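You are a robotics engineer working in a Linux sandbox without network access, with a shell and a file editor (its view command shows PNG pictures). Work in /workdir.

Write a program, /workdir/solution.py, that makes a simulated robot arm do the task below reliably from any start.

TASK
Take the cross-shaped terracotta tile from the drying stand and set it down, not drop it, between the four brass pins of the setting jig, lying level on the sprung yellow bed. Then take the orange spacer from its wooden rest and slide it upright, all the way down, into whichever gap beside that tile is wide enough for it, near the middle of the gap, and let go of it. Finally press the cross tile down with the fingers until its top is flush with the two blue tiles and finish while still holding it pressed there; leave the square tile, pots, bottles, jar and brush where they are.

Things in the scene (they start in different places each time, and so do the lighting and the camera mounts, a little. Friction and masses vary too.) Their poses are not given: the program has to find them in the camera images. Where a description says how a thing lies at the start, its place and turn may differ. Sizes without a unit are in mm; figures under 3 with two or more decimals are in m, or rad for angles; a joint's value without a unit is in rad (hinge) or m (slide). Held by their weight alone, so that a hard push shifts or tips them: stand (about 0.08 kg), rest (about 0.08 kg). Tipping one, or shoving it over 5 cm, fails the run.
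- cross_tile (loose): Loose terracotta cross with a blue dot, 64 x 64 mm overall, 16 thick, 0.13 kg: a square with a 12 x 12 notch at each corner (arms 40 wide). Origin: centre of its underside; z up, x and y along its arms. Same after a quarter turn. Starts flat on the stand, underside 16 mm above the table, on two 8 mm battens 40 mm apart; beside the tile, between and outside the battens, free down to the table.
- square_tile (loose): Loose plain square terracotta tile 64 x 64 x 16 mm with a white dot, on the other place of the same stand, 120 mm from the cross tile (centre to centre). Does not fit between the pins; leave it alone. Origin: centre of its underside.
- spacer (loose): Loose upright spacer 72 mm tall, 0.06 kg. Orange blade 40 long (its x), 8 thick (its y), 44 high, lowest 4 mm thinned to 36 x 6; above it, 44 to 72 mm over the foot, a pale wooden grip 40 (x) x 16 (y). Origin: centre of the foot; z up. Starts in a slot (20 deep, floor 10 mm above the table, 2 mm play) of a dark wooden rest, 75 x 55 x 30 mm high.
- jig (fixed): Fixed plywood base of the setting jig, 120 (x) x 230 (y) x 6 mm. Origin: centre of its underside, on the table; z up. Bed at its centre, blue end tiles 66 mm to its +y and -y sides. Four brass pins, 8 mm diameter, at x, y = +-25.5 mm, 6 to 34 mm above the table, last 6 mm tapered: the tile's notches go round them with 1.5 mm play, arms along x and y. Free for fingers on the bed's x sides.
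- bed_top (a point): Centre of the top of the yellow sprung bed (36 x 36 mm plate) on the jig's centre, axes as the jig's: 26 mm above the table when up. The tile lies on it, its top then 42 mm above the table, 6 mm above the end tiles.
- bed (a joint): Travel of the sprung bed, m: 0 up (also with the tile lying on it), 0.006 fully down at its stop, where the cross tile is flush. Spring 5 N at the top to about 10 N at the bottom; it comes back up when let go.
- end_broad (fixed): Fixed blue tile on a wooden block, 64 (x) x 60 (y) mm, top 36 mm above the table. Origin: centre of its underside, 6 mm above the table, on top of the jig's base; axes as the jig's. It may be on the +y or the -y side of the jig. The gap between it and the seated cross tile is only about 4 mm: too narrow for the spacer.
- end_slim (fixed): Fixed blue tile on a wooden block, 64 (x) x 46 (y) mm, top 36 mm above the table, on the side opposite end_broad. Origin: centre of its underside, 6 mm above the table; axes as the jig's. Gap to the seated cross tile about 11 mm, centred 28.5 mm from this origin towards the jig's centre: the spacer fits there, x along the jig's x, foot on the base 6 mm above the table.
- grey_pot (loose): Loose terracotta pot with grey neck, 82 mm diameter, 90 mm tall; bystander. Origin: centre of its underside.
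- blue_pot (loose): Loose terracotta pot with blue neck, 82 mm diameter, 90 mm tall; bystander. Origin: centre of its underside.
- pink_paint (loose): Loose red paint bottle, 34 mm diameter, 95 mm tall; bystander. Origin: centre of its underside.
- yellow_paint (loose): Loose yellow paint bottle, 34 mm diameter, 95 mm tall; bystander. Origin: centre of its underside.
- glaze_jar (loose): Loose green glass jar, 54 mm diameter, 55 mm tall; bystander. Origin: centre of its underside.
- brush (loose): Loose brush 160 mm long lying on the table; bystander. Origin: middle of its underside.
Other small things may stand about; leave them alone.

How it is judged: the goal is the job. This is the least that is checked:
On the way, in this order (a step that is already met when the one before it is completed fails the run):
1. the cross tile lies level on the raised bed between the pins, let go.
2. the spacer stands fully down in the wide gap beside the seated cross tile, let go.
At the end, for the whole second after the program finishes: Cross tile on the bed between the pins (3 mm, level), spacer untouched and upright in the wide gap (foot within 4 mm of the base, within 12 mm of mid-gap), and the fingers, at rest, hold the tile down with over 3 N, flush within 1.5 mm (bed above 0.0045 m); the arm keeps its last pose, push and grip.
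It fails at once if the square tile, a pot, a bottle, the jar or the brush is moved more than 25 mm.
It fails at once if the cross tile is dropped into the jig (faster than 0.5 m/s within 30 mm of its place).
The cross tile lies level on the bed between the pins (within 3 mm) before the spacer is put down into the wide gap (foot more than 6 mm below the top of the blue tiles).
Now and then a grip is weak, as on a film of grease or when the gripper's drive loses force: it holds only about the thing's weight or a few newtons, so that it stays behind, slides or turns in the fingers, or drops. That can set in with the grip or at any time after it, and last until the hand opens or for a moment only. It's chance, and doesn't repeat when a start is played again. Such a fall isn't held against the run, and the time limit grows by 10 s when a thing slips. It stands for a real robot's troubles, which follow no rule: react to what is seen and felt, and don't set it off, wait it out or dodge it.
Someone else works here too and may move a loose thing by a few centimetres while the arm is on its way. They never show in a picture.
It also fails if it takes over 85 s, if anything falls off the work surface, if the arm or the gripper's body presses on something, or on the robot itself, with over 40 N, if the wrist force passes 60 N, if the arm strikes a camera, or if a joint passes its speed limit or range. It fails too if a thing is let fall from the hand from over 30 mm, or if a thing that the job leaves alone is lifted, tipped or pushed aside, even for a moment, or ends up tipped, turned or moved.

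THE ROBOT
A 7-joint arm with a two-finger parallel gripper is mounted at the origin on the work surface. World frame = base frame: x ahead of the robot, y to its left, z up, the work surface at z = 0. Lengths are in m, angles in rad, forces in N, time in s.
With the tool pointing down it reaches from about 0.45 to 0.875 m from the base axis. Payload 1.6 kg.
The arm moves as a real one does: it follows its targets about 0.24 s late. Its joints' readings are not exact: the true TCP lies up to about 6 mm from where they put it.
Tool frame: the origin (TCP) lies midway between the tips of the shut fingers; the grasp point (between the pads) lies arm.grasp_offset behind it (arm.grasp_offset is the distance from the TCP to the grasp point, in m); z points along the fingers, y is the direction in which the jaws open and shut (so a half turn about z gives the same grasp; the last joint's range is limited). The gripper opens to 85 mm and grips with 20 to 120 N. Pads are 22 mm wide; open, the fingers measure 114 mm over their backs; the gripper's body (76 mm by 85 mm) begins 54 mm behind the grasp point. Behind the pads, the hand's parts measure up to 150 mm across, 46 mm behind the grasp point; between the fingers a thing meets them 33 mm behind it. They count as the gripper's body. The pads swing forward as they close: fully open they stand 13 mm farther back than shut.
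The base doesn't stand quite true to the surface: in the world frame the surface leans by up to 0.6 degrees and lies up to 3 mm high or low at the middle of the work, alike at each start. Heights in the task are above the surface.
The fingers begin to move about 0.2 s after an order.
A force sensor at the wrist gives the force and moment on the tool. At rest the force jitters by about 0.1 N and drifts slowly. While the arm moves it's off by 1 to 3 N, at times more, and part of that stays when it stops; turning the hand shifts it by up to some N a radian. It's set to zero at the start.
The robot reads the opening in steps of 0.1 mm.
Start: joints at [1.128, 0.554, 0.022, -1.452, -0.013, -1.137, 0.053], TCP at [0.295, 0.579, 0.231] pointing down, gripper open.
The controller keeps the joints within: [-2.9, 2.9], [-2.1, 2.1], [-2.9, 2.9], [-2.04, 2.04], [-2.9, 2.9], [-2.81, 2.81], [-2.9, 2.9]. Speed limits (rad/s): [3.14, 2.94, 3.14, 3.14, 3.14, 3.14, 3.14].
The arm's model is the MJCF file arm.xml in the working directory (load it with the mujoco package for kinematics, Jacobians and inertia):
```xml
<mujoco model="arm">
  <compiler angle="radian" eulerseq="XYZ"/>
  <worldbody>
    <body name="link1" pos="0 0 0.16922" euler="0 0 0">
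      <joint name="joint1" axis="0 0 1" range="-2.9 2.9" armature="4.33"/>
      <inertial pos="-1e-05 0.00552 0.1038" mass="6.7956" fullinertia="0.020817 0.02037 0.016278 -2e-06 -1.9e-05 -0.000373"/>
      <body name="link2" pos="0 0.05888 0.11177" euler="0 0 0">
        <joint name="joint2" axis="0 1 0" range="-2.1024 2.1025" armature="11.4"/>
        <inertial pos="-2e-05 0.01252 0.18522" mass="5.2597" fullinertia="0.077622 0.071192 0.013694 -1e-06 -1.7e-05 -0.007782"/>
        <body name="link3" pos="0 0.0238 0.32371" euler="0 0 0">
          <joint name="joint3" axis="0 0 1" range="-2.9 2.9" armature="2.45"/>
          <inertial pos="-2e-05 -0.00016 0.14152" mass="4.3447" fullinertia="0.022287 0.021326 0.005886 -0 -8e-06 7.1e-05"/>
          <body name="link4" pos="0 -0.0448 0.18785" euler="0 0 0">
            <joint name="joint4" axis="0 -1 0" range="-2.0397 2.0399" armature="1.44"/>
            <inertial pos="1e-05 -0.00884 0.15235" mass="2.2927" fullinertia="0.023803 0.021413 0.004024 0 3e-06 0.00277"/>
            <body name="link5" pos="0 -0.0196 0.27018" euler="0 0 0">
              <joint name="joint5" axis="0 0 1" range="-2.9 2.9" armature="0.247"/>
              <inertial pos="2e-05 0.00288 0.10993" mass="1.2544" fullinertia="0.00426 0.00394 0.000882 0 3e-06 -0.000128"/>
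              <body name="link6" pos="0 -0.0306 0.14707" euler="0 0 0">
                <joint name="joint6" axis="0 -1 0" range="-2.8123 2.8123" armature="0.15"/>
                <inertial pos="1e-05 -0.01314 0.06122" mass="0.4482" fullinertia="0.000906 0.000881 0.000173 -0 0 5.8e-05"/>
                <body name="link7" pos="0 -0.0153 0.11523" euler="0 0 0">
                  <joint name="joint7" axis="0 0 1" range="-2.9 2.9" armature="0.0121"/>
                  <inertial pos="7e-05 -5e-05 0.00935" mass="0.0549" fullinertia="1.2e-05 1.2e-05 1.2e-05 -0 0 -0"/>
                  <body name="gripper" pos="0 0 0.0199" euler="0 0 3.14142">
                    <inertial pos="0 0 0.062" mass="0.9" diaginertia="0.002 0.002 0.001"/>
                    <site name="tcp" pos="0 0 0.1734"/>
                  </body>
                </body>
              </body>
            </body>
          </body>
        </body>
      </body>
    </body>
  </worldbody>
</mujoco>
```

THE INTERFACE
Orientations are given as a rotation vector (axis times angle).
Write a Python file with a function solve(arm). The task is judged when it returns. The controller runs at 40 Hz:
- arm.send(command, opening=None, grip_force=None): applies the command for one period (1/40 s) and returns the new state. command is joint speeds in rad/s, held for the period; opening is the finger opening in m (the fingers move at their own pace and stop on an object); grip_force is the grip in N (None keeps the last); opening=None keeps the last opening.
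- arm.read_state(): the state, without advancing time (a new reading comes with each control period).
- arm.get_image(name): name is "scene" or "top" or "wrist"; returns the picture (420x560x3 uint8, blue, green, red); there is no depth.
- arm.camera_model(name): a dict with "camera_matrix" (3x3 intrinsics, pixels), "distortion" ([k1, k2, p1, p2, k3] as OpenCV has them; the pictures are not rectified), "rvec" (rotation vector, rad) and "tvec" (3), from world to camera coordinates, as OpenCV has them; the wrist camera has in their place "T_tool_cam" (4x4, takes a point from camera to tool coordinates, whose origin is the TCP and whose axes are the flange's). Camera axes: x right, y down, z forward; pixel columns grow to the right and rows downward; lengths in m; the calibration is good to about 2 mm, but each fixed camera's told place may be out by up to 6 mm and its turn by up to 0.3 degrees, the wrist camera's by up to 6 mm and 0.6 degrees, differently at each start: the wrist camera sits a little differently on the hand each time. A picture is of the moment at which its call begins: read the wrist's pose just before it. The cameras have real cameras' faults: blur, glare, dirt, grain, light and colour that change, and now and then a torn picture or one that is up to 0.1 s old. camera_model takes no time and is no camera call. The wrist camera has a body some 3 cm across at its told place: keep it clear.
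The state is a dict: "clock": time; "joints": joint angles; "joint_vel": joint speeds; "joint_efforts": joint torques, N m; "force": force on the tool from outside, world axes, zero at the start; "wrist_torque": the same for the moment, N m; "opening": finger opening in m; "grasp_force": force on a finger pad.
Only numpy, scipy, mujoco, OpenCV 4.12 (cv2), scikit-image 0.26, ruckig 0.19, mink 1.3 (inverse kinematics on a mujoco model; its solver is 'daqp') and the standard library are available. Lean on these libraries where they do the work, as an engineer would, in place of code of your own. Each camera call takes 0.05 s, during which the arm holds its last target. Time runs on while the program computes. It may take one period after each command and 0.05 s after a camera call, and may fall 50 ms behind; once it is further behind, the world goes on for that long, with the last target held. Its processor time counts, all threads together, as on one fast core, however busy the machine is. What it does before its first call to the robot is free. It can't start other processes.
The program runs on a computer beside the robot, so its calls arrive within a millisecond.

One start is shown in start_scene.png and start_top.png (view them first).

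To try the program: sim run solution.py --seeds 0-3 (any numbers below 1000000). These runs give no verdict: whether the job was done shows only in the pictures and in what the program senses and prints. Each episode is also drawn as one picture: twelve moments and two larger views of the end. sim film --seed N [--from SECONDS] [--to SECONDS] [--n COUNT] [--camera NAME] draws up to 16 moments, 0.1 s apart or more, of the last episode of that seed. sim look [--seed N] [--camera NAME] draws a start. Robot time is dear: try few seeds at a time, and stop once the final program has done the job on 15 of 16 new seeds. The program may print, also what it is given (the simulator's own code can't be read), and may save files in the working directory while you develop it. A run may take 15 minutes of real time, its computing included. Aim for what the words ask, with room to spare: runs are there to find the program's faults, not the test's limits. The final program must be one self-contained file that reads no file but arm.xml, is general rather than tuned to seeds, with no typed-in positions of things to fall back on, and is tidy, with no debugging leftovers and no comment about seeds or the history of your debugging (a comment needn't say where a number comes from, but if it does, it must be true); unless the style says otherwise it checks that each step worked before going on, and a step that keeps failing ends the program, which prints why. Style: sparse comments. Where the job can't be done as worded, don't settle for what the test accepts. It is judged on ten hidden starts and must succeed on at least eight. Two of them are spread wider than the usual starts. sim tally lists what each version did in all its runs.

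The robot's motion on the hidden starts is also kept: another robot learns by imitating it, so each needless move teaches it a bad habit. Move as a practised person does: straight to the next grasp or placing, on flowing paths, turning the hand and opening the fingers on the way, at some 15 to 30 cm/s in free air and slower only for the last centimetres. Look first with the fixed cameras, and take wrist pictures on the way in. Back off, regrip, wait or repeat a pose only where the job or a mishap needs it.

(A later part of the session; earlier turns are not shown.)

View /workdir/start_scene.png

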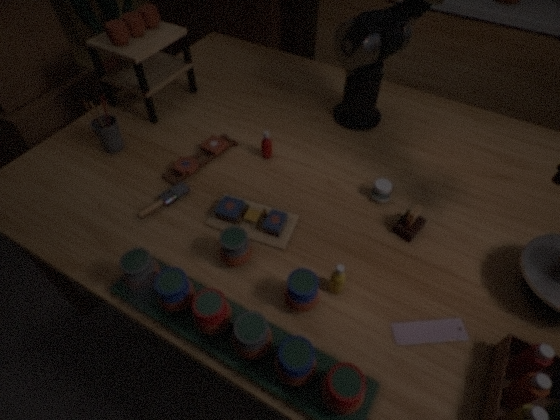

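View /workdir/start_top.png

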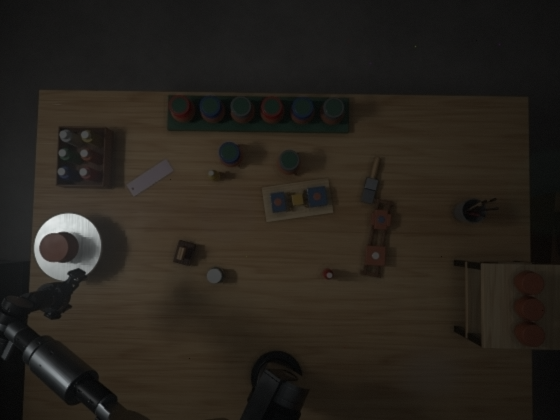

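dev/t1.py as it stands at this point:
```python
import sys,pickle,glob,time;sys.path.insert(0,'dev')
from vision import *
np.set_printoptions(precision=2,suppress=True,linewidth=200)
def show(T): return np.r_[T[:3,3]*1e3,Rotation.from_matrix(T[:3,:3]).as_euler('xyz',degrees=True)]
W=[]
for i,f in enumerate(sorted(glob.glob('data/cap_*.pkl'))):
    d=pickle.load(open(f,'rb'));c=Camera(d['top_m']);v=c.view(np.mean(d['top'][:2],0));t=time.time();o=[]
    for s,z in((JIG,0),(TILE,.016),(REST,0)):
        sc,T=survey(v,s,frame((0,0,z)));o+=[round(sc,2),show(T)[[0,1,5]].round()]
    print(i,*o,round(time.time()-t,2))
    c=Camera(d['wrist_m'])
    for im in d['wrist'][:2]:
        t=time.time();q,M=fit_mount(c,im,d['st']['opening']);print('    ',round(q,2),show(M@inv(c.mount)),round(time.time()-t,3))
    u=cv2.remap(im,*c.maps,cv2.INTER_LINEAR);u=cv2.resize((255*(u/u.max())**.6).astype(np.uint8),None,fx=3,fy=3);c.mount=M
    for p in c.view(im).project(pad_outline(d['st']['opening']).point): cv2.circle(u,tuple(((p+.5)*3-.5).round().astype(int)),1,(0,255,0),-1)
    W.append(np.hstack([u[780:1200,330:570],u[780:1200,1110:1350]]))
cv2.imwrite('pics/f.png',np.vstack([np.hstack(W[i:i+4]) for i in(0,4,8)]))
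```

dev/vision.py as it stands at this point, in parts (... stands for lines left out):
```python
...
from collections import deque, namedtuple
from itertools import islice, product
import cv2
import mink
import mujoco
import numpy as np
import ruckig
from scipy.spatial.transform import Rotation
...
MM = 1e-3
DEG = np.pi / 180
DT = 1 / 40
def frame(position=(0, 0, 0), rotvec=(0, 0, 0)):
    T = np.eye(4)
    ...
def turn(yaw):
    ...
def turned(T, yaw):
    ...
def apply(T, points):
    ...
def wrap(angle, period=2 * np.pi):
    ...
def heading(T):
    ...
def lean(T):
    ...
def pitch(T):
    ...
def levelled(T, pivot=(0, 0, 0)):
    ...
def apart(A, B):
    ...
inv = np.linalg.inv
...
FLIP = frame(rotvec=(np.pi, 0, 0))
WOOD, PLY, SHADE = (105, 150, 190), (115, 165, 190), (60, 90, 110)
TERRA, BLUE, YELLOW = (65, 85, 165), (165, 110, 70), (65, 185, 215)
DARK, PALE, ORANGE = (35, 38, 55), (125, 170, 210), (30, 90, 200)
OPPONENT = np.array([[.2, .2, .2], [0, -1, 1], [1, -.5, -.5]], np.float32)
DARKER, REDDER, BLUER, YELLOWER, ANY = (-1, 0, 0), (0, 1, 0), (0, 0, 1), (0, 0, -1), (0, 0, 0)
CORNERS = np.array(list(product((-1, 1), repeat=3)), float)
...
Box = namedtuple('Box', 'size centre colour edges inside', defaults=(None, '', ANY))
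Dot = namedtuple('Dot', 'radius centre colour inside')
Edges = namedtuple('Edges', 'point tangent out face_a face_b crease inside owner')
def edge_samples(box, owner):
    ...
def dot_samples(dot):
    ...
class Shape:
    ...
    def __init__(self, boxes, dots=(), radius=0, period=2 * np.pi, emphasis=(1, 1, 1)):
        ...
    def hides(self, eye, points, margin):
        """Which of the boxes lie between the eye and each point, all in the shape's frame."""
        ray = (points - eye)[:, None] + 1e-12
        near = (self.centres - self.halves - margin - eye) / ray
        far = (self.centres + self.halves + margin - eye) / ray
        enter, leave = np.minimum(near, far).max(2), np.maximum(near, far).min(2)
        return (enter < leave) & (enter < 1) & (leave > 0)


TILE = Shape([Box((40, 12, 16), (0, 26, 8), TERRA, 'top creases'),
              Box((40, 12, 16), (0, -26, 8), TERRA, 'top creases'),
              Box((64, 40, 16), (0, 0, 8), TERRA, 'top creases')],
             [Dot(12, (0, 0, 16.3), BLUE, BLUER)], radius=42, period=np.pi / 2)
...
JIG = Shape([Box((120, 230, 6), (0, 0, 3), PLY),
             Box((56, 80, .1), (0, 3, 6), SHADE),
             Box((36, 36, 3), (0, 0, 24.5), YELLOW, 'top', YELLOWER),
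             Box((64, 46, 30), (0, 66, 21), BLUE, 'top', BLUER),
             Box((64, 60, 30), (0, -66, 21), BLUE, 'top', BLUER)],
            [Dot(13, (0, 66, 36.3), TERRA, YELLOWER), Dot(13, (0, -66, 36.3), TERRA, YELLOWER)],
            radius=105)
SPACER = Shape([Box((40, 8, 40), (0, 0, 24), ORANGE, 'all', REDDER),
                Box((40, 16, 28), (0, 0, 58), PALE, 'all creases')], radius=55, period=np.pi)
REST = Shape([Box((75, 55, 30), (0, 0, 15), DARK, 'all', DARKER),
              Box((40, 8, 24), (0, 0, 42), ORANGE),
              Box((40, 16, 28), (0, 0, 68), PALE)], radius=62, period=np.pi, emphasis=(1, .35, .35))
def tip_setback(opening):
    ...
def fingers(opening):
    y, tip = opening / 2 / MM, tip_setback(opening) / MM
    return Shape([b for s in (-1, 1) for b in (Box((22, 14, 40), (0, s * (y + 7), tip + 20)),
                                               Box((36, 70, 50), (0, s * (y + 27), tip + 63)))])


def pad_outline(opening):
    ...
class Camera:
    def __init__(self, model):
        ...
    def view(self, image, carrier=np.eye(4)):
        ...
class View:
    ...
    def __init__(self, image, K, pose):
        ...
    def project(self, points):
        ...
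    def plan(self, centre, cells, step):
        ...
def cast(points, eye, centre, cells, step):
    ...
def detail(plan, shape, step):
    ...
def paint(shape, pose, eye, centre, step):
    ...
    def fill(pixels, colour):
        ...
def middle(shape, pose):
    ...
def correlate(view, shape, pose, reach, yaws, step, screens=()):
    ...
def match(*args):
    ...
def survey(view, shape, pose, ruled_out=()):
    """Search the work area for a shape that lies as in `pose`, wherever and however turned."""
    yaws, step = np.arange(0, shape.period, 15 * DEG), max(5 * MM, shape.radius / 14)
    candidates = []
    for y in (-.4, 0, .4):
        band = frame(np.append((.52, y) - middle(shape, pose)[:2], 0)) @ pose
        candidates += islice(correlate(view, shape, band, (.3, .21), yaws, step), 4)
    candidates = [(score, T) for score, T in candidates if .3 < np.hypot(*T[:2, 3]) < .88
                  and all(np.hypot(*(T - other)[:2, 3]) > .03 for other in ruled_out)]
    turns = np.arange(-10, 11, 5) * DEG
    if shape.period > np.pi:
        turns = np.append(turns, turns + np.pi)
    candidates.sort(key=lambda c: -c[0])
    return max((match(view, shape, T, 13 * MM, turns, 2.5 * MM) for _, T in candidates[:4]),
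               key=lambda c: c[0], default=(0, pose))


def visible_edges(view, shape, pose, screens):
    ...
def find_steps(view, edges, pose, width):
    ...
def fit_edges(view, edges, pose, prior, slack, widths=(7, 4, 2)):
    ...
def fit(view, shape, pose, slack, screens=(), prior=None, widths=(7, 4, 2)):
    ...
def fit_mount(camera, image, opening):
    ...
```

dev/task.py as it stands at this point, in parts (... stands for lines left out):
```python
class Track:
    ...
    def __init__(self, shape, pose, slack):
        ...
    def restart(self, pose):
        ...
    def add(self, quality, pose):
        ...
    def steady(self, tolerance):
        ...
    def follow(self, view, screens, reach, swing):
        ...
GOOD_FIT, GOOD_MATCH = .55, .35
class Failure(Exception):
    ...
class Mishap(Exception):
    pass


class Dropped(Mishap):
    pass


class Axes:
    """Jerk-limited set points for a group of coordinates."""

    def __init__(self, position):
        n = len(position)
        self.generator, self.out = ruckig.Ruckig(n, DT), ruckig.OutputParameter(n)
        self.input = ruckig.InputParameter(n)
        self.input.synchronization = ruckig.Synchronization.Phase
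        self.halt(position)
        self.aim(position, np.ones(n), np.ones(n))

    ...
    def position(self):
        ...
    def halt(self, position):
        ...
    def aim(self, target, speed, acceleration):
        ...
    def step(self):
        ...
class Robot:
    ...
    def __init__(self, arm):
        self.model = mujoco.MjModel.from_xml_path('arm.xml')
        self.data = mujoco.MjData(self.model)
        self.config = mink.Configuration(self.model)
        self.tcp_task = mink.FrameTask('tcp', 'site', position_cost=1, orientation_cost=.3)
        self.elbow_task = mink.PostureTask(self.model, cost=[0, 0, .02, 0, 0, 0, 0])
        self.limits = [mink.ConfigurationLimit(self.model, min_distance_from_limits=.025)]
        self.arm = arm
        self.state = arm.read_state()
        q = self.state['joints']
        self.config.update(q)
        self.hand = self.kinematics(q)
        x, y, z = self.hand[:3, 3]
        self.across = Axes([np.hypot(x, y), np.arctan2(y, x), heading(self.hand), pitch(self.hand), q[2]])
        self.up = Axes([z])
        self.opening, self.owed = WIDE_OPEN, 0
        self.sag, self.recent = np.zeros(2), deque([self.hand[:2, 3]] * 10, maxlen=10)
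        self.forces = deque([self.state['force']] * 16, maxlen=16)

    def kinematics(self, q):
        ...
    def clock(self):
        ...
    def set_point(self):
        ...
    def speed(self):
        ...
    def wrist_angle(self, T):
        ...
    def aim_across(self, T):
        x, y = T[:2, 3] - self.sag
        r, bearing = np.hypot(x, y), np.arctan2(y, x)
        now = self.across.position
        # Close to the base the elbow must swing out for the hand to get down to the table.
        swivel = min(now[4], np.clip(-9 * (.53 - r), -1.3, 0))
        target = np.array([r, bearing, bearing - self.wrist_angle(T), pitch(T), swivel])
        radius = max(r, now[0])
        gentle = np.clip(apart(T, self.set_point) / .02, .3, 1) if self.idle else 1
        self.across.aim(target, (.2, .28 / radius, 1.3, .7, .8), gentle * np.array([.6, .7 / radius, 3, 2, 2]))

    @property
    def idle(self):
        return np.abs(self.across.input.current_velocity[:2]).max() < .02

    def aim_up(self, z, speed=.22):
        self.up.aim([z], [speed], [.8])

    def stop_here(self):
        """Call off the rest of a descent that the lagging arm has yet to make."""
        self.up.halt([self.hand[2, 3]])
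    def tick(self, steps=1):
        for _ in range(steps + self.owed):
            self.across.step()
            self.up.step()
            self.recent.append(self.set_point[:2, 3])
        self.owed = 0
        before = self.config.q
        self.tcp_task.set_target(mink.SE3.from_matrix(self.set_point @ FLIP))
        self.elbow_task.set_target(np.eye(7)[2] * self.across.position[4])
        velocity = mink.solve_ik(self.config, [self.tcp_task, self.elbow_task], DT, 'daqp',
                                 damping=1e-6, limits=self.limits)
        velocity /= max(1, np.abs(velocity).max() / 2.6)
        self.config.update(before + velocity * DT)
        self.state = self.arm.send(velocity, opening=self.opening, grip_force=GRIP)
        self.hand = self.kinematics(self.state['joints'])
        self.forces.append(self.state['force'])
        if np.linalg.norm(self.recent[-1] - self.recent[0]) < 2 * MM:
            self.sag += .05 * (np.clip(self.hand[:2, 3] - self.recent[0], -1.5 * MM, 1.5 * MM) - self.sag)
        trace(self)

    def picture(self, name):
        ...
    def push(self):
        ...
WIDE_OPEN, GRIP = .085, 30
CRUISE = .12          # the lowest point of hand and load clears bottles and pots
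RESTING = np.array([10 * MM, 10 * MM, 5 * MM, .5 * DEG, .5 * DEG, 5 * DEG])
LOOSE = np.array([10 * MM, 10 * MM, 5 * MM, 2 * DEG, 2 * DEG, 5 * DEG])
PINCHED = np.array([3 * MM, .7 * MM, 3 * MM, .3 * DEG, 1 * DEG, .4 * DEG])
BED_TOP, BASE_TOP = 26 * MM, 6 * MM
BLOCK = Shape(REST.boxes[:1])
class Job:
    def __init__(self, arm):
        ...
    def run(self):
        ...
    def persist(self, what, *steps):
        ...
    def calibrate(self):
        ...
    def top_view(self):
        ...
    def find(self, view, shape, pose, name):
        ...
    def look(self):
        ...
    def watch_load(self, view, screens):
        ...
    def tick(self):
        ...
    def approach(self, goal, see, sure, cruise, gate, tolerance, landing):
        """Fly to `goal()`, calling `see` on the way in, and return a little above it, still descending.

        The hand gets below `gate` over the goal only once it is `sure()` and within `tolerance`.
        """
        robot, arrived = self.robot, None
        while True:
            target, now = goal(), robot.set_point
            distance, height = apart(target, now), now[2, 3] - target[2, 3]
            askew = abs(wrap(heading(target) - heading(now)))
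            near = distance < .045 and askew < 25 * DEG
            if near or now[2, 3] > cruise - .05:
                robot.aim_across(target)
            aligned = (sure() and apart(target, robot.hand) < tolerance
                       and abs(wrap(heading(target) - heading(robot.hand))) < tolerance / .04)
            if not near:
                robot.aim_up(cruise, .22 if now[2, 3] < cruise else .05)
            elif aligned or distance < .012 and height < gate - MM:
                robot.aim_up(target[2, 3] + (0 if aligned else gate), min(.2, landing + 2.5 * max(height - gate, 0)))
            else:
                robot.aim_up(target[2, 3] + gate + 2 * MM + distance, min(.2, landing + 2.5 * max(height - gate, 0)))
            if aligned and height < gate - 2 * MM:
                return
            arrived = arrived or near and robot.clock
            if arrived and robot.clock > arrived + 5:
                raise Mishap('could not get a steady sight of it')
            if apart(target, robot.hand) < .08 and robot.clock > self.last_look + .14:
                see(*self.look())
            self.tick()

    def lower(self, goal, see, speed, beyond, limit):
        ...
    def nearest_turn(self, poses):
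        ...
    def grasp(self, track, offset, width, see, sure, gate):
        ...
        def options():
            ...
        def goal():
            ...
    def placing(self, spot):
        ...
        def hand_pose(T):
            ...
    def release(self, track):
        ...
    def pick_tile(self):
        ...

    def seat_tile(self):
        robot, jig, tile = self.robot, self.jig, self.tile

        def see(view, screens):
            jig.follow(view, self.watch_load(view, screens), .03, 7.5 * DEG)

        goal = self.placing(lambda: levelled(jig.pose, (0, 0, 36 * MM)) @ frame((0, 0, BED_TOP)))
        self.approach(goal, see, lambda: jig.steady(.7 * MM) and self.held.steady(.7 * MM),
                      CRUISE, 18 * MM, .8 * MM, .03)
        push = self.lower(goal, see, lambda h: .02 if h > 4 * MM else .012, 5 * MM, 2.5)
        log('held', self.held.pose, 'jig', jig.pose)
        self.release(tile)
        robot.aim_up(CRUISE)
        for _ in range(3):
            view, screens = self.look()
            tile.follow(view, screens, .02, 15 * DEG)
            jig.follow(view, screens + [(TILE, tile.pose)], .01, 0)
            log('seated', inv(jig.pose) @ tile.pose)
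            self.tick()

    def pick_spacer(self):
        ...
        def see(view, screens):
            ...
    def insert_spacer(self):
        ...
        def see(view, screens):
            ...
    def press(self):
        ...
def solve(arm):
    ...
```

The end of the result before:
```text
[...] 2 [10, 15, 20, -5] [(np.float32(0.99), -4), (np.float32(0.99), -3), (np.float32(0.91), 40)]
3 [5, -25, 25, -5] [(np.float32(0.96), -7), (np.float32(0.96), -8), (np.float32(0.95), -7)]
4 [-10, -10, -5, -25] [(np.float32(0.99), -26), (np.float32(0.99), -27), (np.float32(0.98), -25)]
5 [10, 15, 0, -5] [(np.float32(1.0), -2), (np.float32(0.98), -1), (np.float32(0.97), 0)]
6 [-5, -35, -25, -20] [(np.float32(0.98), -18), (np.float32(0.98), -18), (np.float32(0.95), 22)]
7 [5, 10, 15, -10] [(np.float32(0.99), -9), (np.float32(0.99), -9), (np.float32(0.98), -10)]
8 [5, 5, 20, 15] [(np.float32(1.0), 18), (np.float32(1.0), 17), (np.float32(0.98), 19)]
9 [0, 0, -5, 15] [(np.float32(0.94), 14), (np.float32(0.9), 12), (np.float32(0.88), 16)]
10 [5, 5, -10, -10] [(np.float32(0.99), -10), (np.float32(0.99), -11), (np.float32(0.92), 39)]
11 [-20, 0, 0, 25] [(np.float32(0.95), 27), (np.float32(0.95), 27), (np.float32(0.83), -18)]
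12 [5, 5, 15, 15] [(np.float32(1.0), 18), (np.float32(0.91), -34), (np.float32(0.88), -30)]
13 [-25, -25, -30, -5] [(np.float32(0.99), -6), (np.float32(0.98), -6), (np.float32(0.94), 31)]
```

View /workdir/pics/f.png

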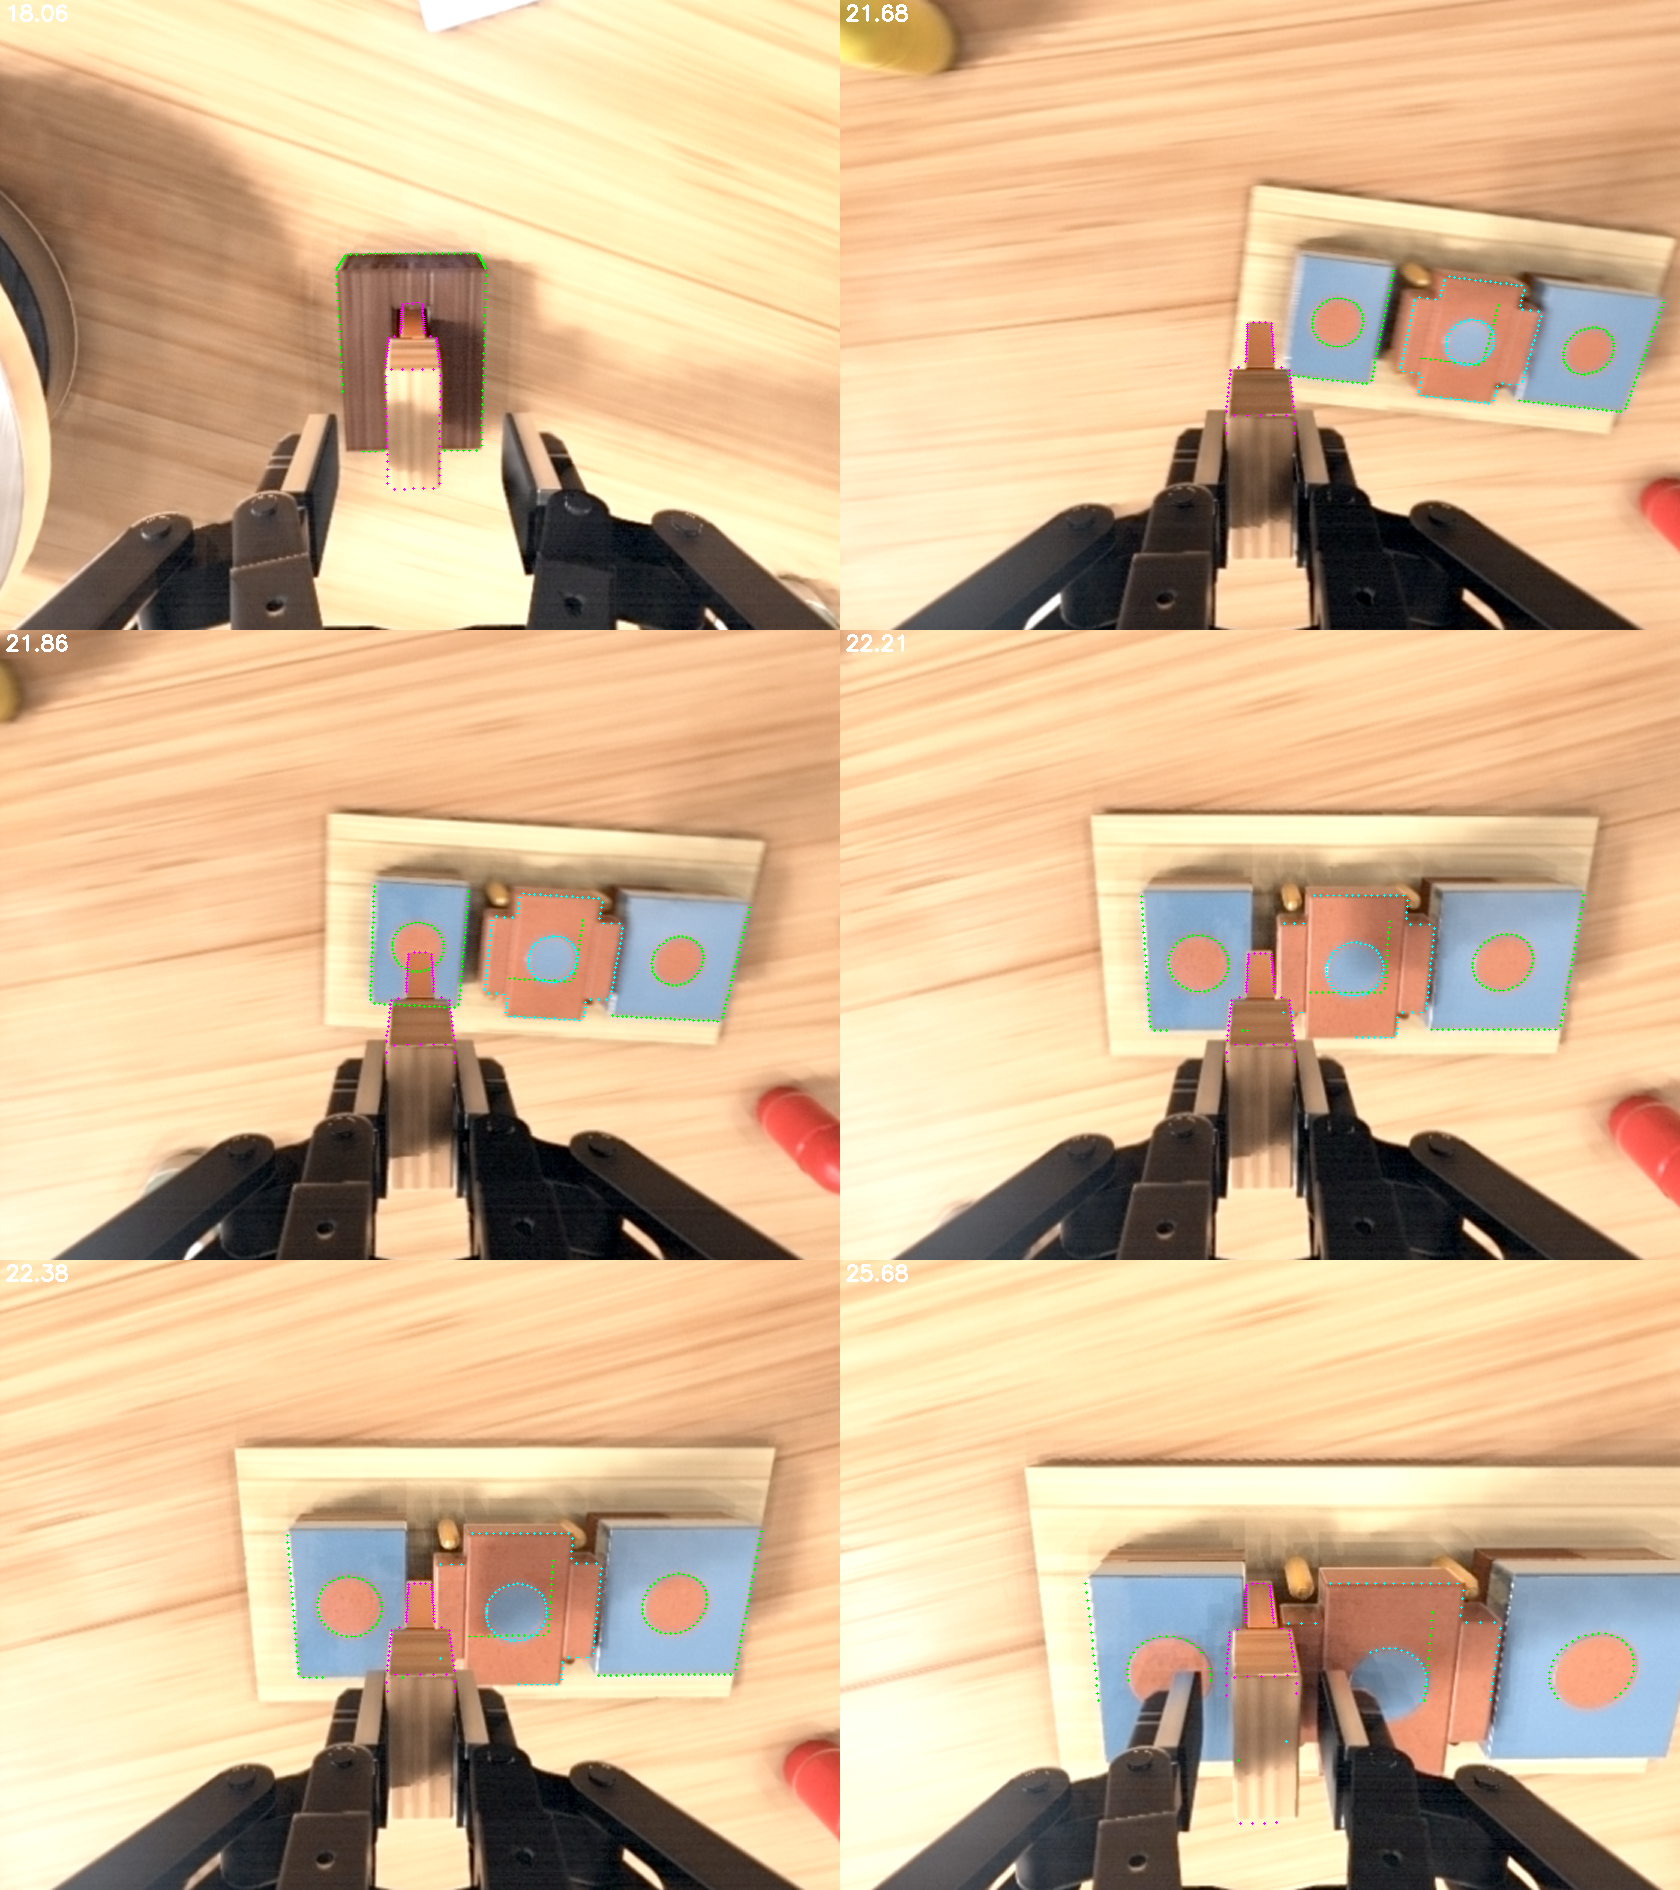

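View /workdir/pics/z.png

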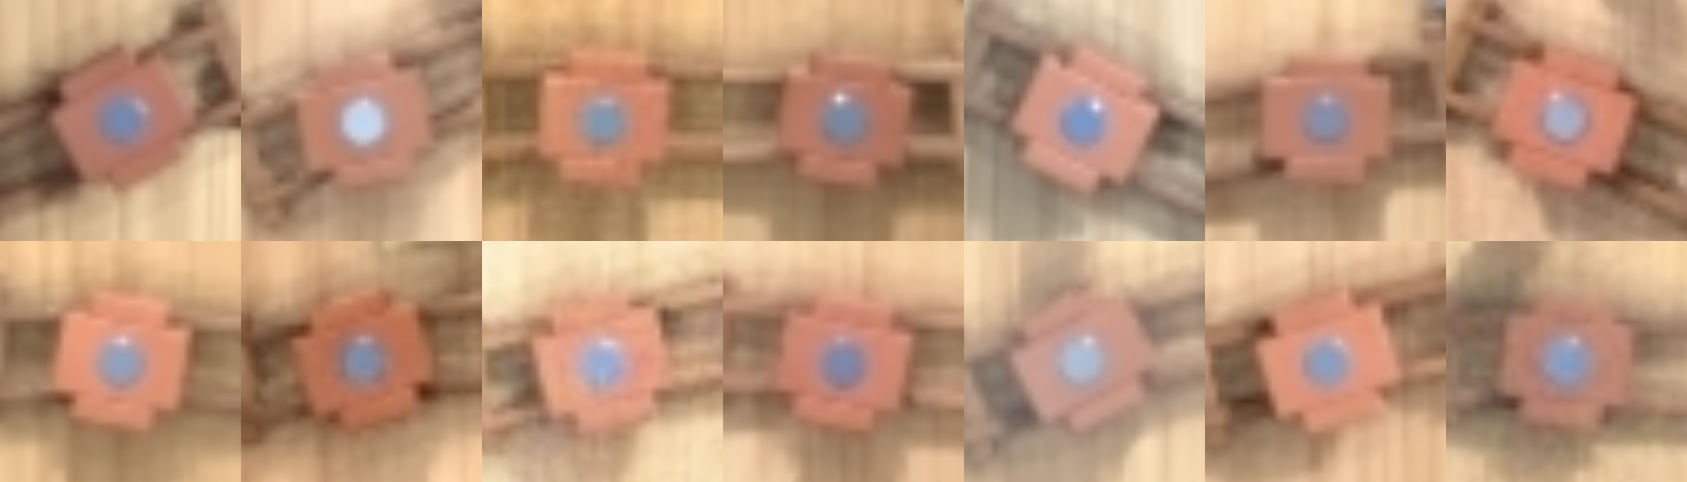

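```bash
cd /workdir; python - <<'E'
s=open('dev/vision.py').read()
s=s.replace("radius=42, period=np.pi / 2)","radius=42, period=np.pi / 2, emphasis=(.25, 1, .4))")
s=s.replace("(0, s * (y + 27), tip + 63)","(0, s * (.8 * y + 37), tip + 63)")
s=s.replace("""    return max((match(view, shape, T, 13 * MM, turns, 2.5 * MM) for _, T in candidates[:4]),
               key=lambda c: c[0], default=(0, pose))
""","""    score, pose = max((match(view, shape, T, 13 * MM, turns, 2.5 * MM) for _, T in candidates[:4]),
                      key=lambda c: c[0], default=(0, pose))
    if shape is TILE:
        pose = match(view, shape, pose, 5 * MM, np.arange(0, 90, 5) * DEG, 1.5 * MM)[1]
    return score, pose
""")
open('dev/vision.py','w').write(s)
s=open('dev/task.py').read()
s=s.replace("ruckig.Synchronization.Phase","ruckig.Synchronization.No")
a=s.index("        radius = max(r, now[0])");b=s.index("    def aim_up")
s=s[:a]+'''        left = np.abs(target - now)
        duration = np.hypot(left[0], left[1] * now[0]) / .27
        durations = np.maximum(duration - np.array([0, 0, .3, .3, 0]), [.01, .01, .3, .3, .3])
        speed = np.clip(left / durations, (.04, .08, .3, .2, .1), (.27, .7, 1.4, .8, .8))
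        self.across.aim(target, speed, (.6, .7 / now[0], 3, 2, 2))

'''+s[b:]
s=s.replace("""        x, y = T[:2, 3] - self.sag
        r, bearing = np.hypot(x, y), np.arctan2(y, x)
""","""        r, bearing = polar(T) - self.sag
""")
s=s.replace("""        x, y, z = self.hand[:3, 3]
        self.across = Axes([np.hypot(x, y), np.arctan2(y, x), heading""","""        self.across = Axes([*polar(self.hand), heading""").replace("Axes([z])","Axes([self.hand[2, 3]])")
s=s.replace("class Axes:",'''def polar(T):
    return np.array([np.hypot(T[0, 3], T[1, 3]), np.arctan2(T[1, 3], T[0, 3])])


class Axes:''')
s=s.replace("deque([self.hand[:2, 3]] * 10, maxlen=10)","deque([self.hand] * 20, maxlen=20)").replace("self.recent.append(self.set_point[:2, 3])","self.recent.append(self.set_point)")
s=s.replace("""        if np.linalg.norm(self.recent[-1] - self.recent[0]) < 2 * MM:
            self.sag += .05 * (np.clip(self.hand[:2, 3] - self.recent[0], -1.5 * MM, 1.5 * MM) - self.sag)
""","""        moved = self.recent[-1] - self.recent[0]
        if np.abs(moved[:2, 3]).max() < 2 * MM and abs(moved[2, 3]) < 25 * MM and np.abs(moved[:3, :3]).max() < .02:
            error = polar(self.hand) - polar(self.recent[-10])
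            self.sag += .1 * (np.clip(error, -2 * MM, 2 * MM) - self.sag)
""")
s=s.replace("frame((0, 0, BED_TOP)))","frame((0, 0, BED_TOP), (0, 0, np.pi / 2)))")
s=s.replace("""            if apart(target, robot.hand) < .08 and robot.clock > self.last_look + .14:
                see(*self.look())
""","""            if apart(target, robot.hand) < .11 and robot.clock > self.last_look + .14:
                see(*self.look())
            elif self.held and robot.clock > self.last_look + .35:
                self.watch_load(*self.look())
""")
open('dev/task.py','w').write(s)
E
python dev/t1.py | grep -v '^  '; cat dev/vision.py dev/task.py dev/hooks.py > dev/run.py; sim run dev/run.py --seeds 0-7
```

```text
0 0.74 [438.  69.  15.] 0.87 [ 619. -223.  115.] 0.69 [507. 360. 140.] 0.58
1 0.75 [522.  12. -15.] 0.88 [ 336. -264.   55.] 0.7 [485. 472.  20.] 0.52
2 0.74 [620.  47. -10.] 0.87 [ 540. -375.   85.] 0.67 [557. 355. 160.] 0.56
3 0.75 [517. -28.  -5.] 0.88 [ 588. -290.   -5.] 0.58 [550. 395. 140.] 0.72
4 0.76 [592.  -8.  -5.] 0.87 [ 375. -385.   65.] 0.79 [517. 260. 160.] 0.67
5 0.76 [522.  87.   0.] 0.87 [ 497. -175.   85.] 0.72 [513. 402.   0.] 0.7
6 0.78 [ 612.   88. -175.] 0.86 [ 388. -256.   70.] 0.75 [582. 275.   5.] 0.71
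7 0.78 [575.   7. -10.] 0.88 [ 430. -330.   75.] 0.72 [408. 432.  10.] 0.71
8 0.79 [ 430.   -9. -170.] 0.88 [ 379. -185.   15.] 0.82 [510. 322. -10.] 0.69
9 0.74 [470. -69. 180.] 0.86 [ 507. -364.  100.] 0.7 [587. 337. 130.] 0.7
10 0.79 [505. -33. -10.] 0.88 [ 537. -304.   80.] 0.75 [497. 237. 155.] 0.72
11 0.78 [545.   8. 165.] 0.86 [ 323. -295.   30.] 0.58 [392. 377.  20.] 0.69
12 0.78 [447. 162. -10.] 0.87 [ 424. -348.  105.] 0.57 [632. 245. 160.] 0.71
13 0.75 [455.  67.  -5.] 0.87 [ 402. -220.   85.] 0.62 [555. 248.   5.] 0.66
seed 0: ran (26.68 s, 0.31 s of it while the program computed)
  peaks (forces smoothed over 0.04 s; joint_speed as a share of its limit): {'wrist_N': 15.09, 'joint_speed': 0.35}
  printed:
    done
    r22169119508
      0.17 STEP pick_tile
      6.63 gripped 0.063 29.649
      6.63 STEP seat_tile
     11.18 touch 1.639 [-0.68  0.74  3.96]
     11.18 held [-0.03 -0.17  3.56  0.03 -0.02 -0.13] jig [519.23  14.56  -2.39   0.15  -0.14 -13.3 ]
     11.46 seated [  0.08  -0.02  27.93   0.28   0.41 -90.24]
     11.56 seated [  0.22  -0.07  28.     0.08   0.29 -90.19]
     11.66 seated [  0.24  -0.07  28.     0.18   0.29 -90.23]
     11.73 STEP pick_spacer
     15.86 gripped 0.015 31.345
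     15.86 STEP insert_spacer
     21.91 touch 0.047 [ 0.27 -0.21  5.37]
     21.91 held [ -1.84   0.04 -49.84   0.05   0.95   0.02] jig [518.97  15.33  -2.33   0.07  -0.41 -12.79]
     22.18 stood [ 2.04 38.22  7.04  0.62  0.07  0.01]
     22.28 stood [ 2.05 37.33  7.1   1.46  0.02  0.1 ]
     22.36 STEP press
     24.36 touch 2.192 [-0.41 -0.02  3.27]
     25.38 pressing 13.463 5.924
seed 1: ran (25.55 s, 0.33 s of it while the program computed)
  peaks (forces smoothed over 0.04 s; joint_speed as a share of its limit): {'wrist_N': 21.66, 'joint_speed': 0.44}
  printed:
    done
    r22166912421
      0.17 STEP pick_tile
      6.49 gripped 0.063 31.051
      6.49 STEP seat_tile
     10.97 touch 1.272 [-0.46 -0.07  5.03]
     10.97 held [-0.49 -0.04  2.57  0.   -0.06  0.12] jig [444.51  62.3   -0.93  -0.01  -0.13  13.82]
     11.24 seated [-0.47 -0.35 26.77  0.3  -0.1  89.94]
     11.34 seated [-0.31 -0.31 27.18  0.16  0.01 90.04]
     11.44 seated [-0.33 -0.33 27.18  0.1   0.16 90.06]
     11.52 STEP pick_spacer
     15.07 gripped 0.015 31.588
     15.07 STEP insert_spacer
     20.62 touch -0.133 [-0.19 -0.2   4.54]
     20.62 held [  0.07   0.16 -49.23   0.14  -0.75   0.06] jig [444.11  63.41  -0.93   0.27  -0.3   13.96]
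     20.89 stood [-0.5  37.43  5.52 -0.08  0.19  0.3 ]
     20.99 stood [-0.92 37.19  4.44 -0.12  0.01  0.26]
     21.07 STEP press
     23.17 touch 1.458 [-0.05 -0.23  3.02]
     24.19 pressing 17.011 6.084
seed 2: ran (27.1 s, 0.33 s of it while the program computed)
  peaks (forces smoothed over 0.04 s; joint_speed as a share of its limit): {'wrist_N': 13.78, 'joint_speed': 0.45}
  printed:
    done
    r22169036746
      0.17 STEP pick_tile
      6.75 gripped 0.063 31.368
      6.75 STEP seat_tile
     11.32 touch 0.230 [-1.13  0.64  4.23]
     11.32 held [ 0.61  0.08  4.   -0.01 -1.21  0.08] jig [616.13  49.02   0.02  -0.05  -0.04 -10.79]
     11.60 seated [ 0.28  0.04 26.25  0.11 -1.45 89.76]
     11.70 seated [ 0.63  0.51 26.97 -0.61 -1.67 90.16]
     11.80 seated [ 0.63  0.39 26.88 -0.57 -1.58 90.15]
     11.88 STEP pick_spacer
     15.38 gripped 0.015 31.082
     15.38 STEP insert_spacer
     21.73 touch 0.196 [-0.03 -0.64  4.82]
     21.73 held [ -0.32   0.2  -48.8    0.05   0.13   0.02] jig [616.17  49.26  -0.21   0.09  -0.25 -10.68]
     22.00 stood [ 0.34 36.68  6.62  0.4   0.53  0.33]
     22.10 stood [ 0.43 39.54  7.45  2.53  0.77 -0.11]
     22.18 STEP press
     24.30 touch 1.356 [-0.13  0.44  3.09]
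     25.32 pressing 10.383 6.000
     25.80 pressing 13.466 6.038
seed 3: ran (24.26 s, 0.33 s of it while the program computed)
  peaks (forces smoothed over 0.04 s; joint_speed as a share of its limit): {'wrist_N': 15.19, 'joint_speed': 0.55}
  printed:
    done
    r22161586151
      0.17 STEP pick_tile
      5.60 gripped 0.063 29.459
      5.60 STEP seat_tile
      9.45 touch 0.328 [-0.56  0.6   5.  ]
      9.45 held [ 0.85 -0.05  4.94  0.03 -1.01  0.03] jig [524.11  94.35   0.27  -0.16   0.16   2.97]
      9.72 seated [-0.57  0.8  26.76 -0.1  -0.37 89.84]
      9.82 seated [-0.56  0.73 27.27 -0.06  0.12 89.86]
      9.93 seated [-0.56  0.75 27.28 -0.06  0.06 89.84]
     10.00 STEP pick_spacer
     14.10 gripped 0.015 31.285
     14.10 STEP insert_spacer
     19.35 touch 1.436 [-1.58 -0.06  9.61]
     19.35 held [ -0.36   0.29 -47.83   0.22   0.16   0.05] jig [523.91  95.42  -0.56   0.19  -0.25   3.3 ]
     19.62 stood [ 0.1  37.36  7.28  0.74  0.17  0.09]
     19.73 stood [ 0.06 37.42  7.24  0.01  0.17  0.03]
     19.80 STEP press
     21.88 touch 1.854 [0.06 0.25 3.43]
     22.90 pressing 14.078 5.971
seed 4: ran (26.38 s, 0.31 s of it while the program computed)
  peaks (forces smoothed over 0.04 s; joint_speed as a share of its limit): {'wrist_N': 14.32, 'joint_speed': 0.38}
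  printed:
    done
    r22220056188
      0.17 STEP pick_tile
      6.72 gripped 0.063 31.736
      6.72 STEP seat_tile
     11.22 touch 1.531 [-0.8  -0.56  4.67]
     11.22 held [ 2.72 -0.08 10.93 -0.01 -1.9  -0.16] jig [524.59 -25.52  -1.39   0.34   0.03  -2.21]
     11.49 seated [-0.17  0.32 27.41 -0.35 -1.56 90.3 ]
     11.59 seated [-0.14  0.12 27.   -0.56 -1.33 90.37]
     11.69 seated [-0.16  0.27 26.97 -0.53 -1.53 90.33]
     11.77 STEP pick_spacer
     15.92 gripped 0.015 31.153
     15.92 STEP insert_spacer
     21.47 touch 0.523 [0.32 0.   6.18]
     21.47 held [ -0.42   0.1  -48.49   0.    -0.28   0.  ] jig [524.53 -25.    -1.29   0.12  -0.31  -2.04]
     21.74 stood [ 0.85 37.01  7.17  0.07  0.2   0.25]
     21.84 stood [ 0.27 35.58  6.75 -1.23  0.46  0.23]
     21.92 STEP press
     23.99 touch 1.837 [-0.54  0.4   3.25]
     25.02 pressing 13.960 5.994
seed 5: ran (26.68 s, 0.31 s of it while the program computed)
  peaks (forces smoothed over 0.04 s; joint_speed as a share of its limit): {'wrist_N': 16.6, 'joint_speed': 0.58}
  printed:
    done
    r22223178523
      0.17 STEP pick_tile
      6.56 gripped 0.063 29.528
      6.56 STEP seat_tile
     11.88 touch 1.575 [-1.09 -0.81  4.49]
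     11.88 held [ 0.5  -0.01  3.67 -0.02  0.26 -0.05] jig [596.17  -6.22  -1.02   0.12  -0.23  -2.21]
     12.16 seated [ 0.04 -0.32 27.76 -0.14 -0.54 90.01]
     12.26 seated [ 0.34 -1.05 26.9  -0.9   0.33 90.19]
     12.36 seated [ 0.35 -1.04 27.   -0.88  0.33 90.18]
     12.43 STEP pick_spacer
     16.01 gripped 0.015 30.876
     16.01 STEP insert_spacer
     21.33 touch -0.545 [-1.15  0.58  8.65]
     21.33 held [ -0.9    0.14 -49.07  -0.03   0.48   0.02] jig [596.08  -5.78  -0.78   0.22  -0.4   -2.03]
     21.61 stood [ 1.24 36.66  6.26 -0.05 -0.07  0.22]
     21.71 stood [ 1.18 37.06  6.2  -0.15 -0.06  0.14]
     21.78 STEP press
     23.88 touch 1.622 [0.17 0.41 2.91]
     24.91 pressing 10.661 6.022
     25.38 pressing 13.649 6.061
seed 6: ran (25.24 s, 0.34 s of it while the program computed)
  peaks (forces smoothed over 0.04 s; joint_speed as a share of its limit): {'wrist_N': 15.9, 'joint_speed': 0.46}
  printed:
    done
    r22227598692
      0.17 STEP pick_tile
      6.07 gripped 0.063 28.244
      6.07 STEP seat_tile
     11.72 touch -0.256 [ 0.24 -0.06  4.78]
     11.72 held [-0.77 -0.17  2.4   0.02  0.33 -0.06] jig [ 616.48   95.55   -0.45   -1.14    0.09 -175.53]
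     11.99 seated [ 0.25  0.46 26.84 -0.2  -1.06 90.06]
     12.09 seated [ 0.4   0.41 27.23 -0.6   0.02 90.12]
     12.19 seated [ 0.4   0.41 27.23 -0.6  -0.02 90.11]
     12.27 STEP pick_spacer
     16.29 gripped 0.015 31.092
     16.29 STEP insert_spacer
     19.89 touch 27.328 [-0.33 -2.01  3.06]
     19.89 held [ -1.17   0.04 -50.6    0.1   -0.42   0.02] jig [ 615.95   94.98    0.32   -0.06    0.13 -175.27]
     20.17 stood [  -0.35   37.96   32.67   -0.01   -0.38 -179.95]
     20.27 stood [  -0.35   37.96   32.67   -0.01   -0.38 -179.95]
     20.34 STEP press
     22.44 touch 0.641 [-0.47  0.7   3.19]
     23.47 pressing 11.078 6.007
     23.94 pressing 13.916 6.038
seed 7: ran (27.6 s, 0.35 s of it while the program computed)
  peaks (forces smoothed over 0.04 s; joint_speed as a share of its limit): {'wrist_N': 16.05, 'joint_speed': 0.4}
  printed:
    done
    r22228274210
      0.17 STEP pick_tile
      6.55 gripped 0.063 29.785
      6.55 STEP seat_tile
     10.95 touch 0.934 [-0.4  -0.32  3.92]
     10.95 held [ 2.04  0.19  5.11  0.   -0.85  0.24] jig [577.81  12.52  -1.18  -0.02   0.11  -6.91]
     11.22 seated [ 0.05 -0.09 26.77  0.17 -1.12 89.87]
     11.32 seated [ 0.06 -0.17 26.69  0.39 -1.13 89.83]
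     11.43 seated [ 0.08 -0.19 26.72  0.43 -1.08 89.87]
     11.50 STEP pick_spacer
     16.23 gripped 0.015 30.997
     16.23 STEP insert_spacer
     22.18 touch -1.762 [-0.68  0.34  5.56]
     22.18 held [ -1.8    0.18 -50.46   0.08  -0.01   0.02] jig [577.75  13.05  -0.38   0.07  -0.27  -6.73]
     22.45 stood [-0.2  36.23  5.96 -0.57  1.04  0.17]
     22.55 stood [-1.47 37.56  5.14 -0.16  1.63 -0.4 ]
     22.62 STEP press
     24.75 touch 1.340 [-0.47  0.3   3.18]
     25.77 pressing 11.700 6.048
     26.25 pressing 14.623 6.086
seed 0 drawn, picture: /workdir/pics/film_26_0.png
seed 1 drawn, picture: /workdir/pics/film_26_1.png
seed 2 drawn, picture: /workdir/pics/film_26_2.png
seed 3 drawn, picture: /workdir/pics/film_26_3.png
seed 4 drawn, picture: /workdir/pics/film_26_4.png
seed 5 drawn, picture: /workdir/pics/film_26_5.png
seed 6 drawn, picture: /workdir/pics/film_26_6.png
seed 7 drawn, picture: /workdir/pics/film_26_7.png
8 run
```

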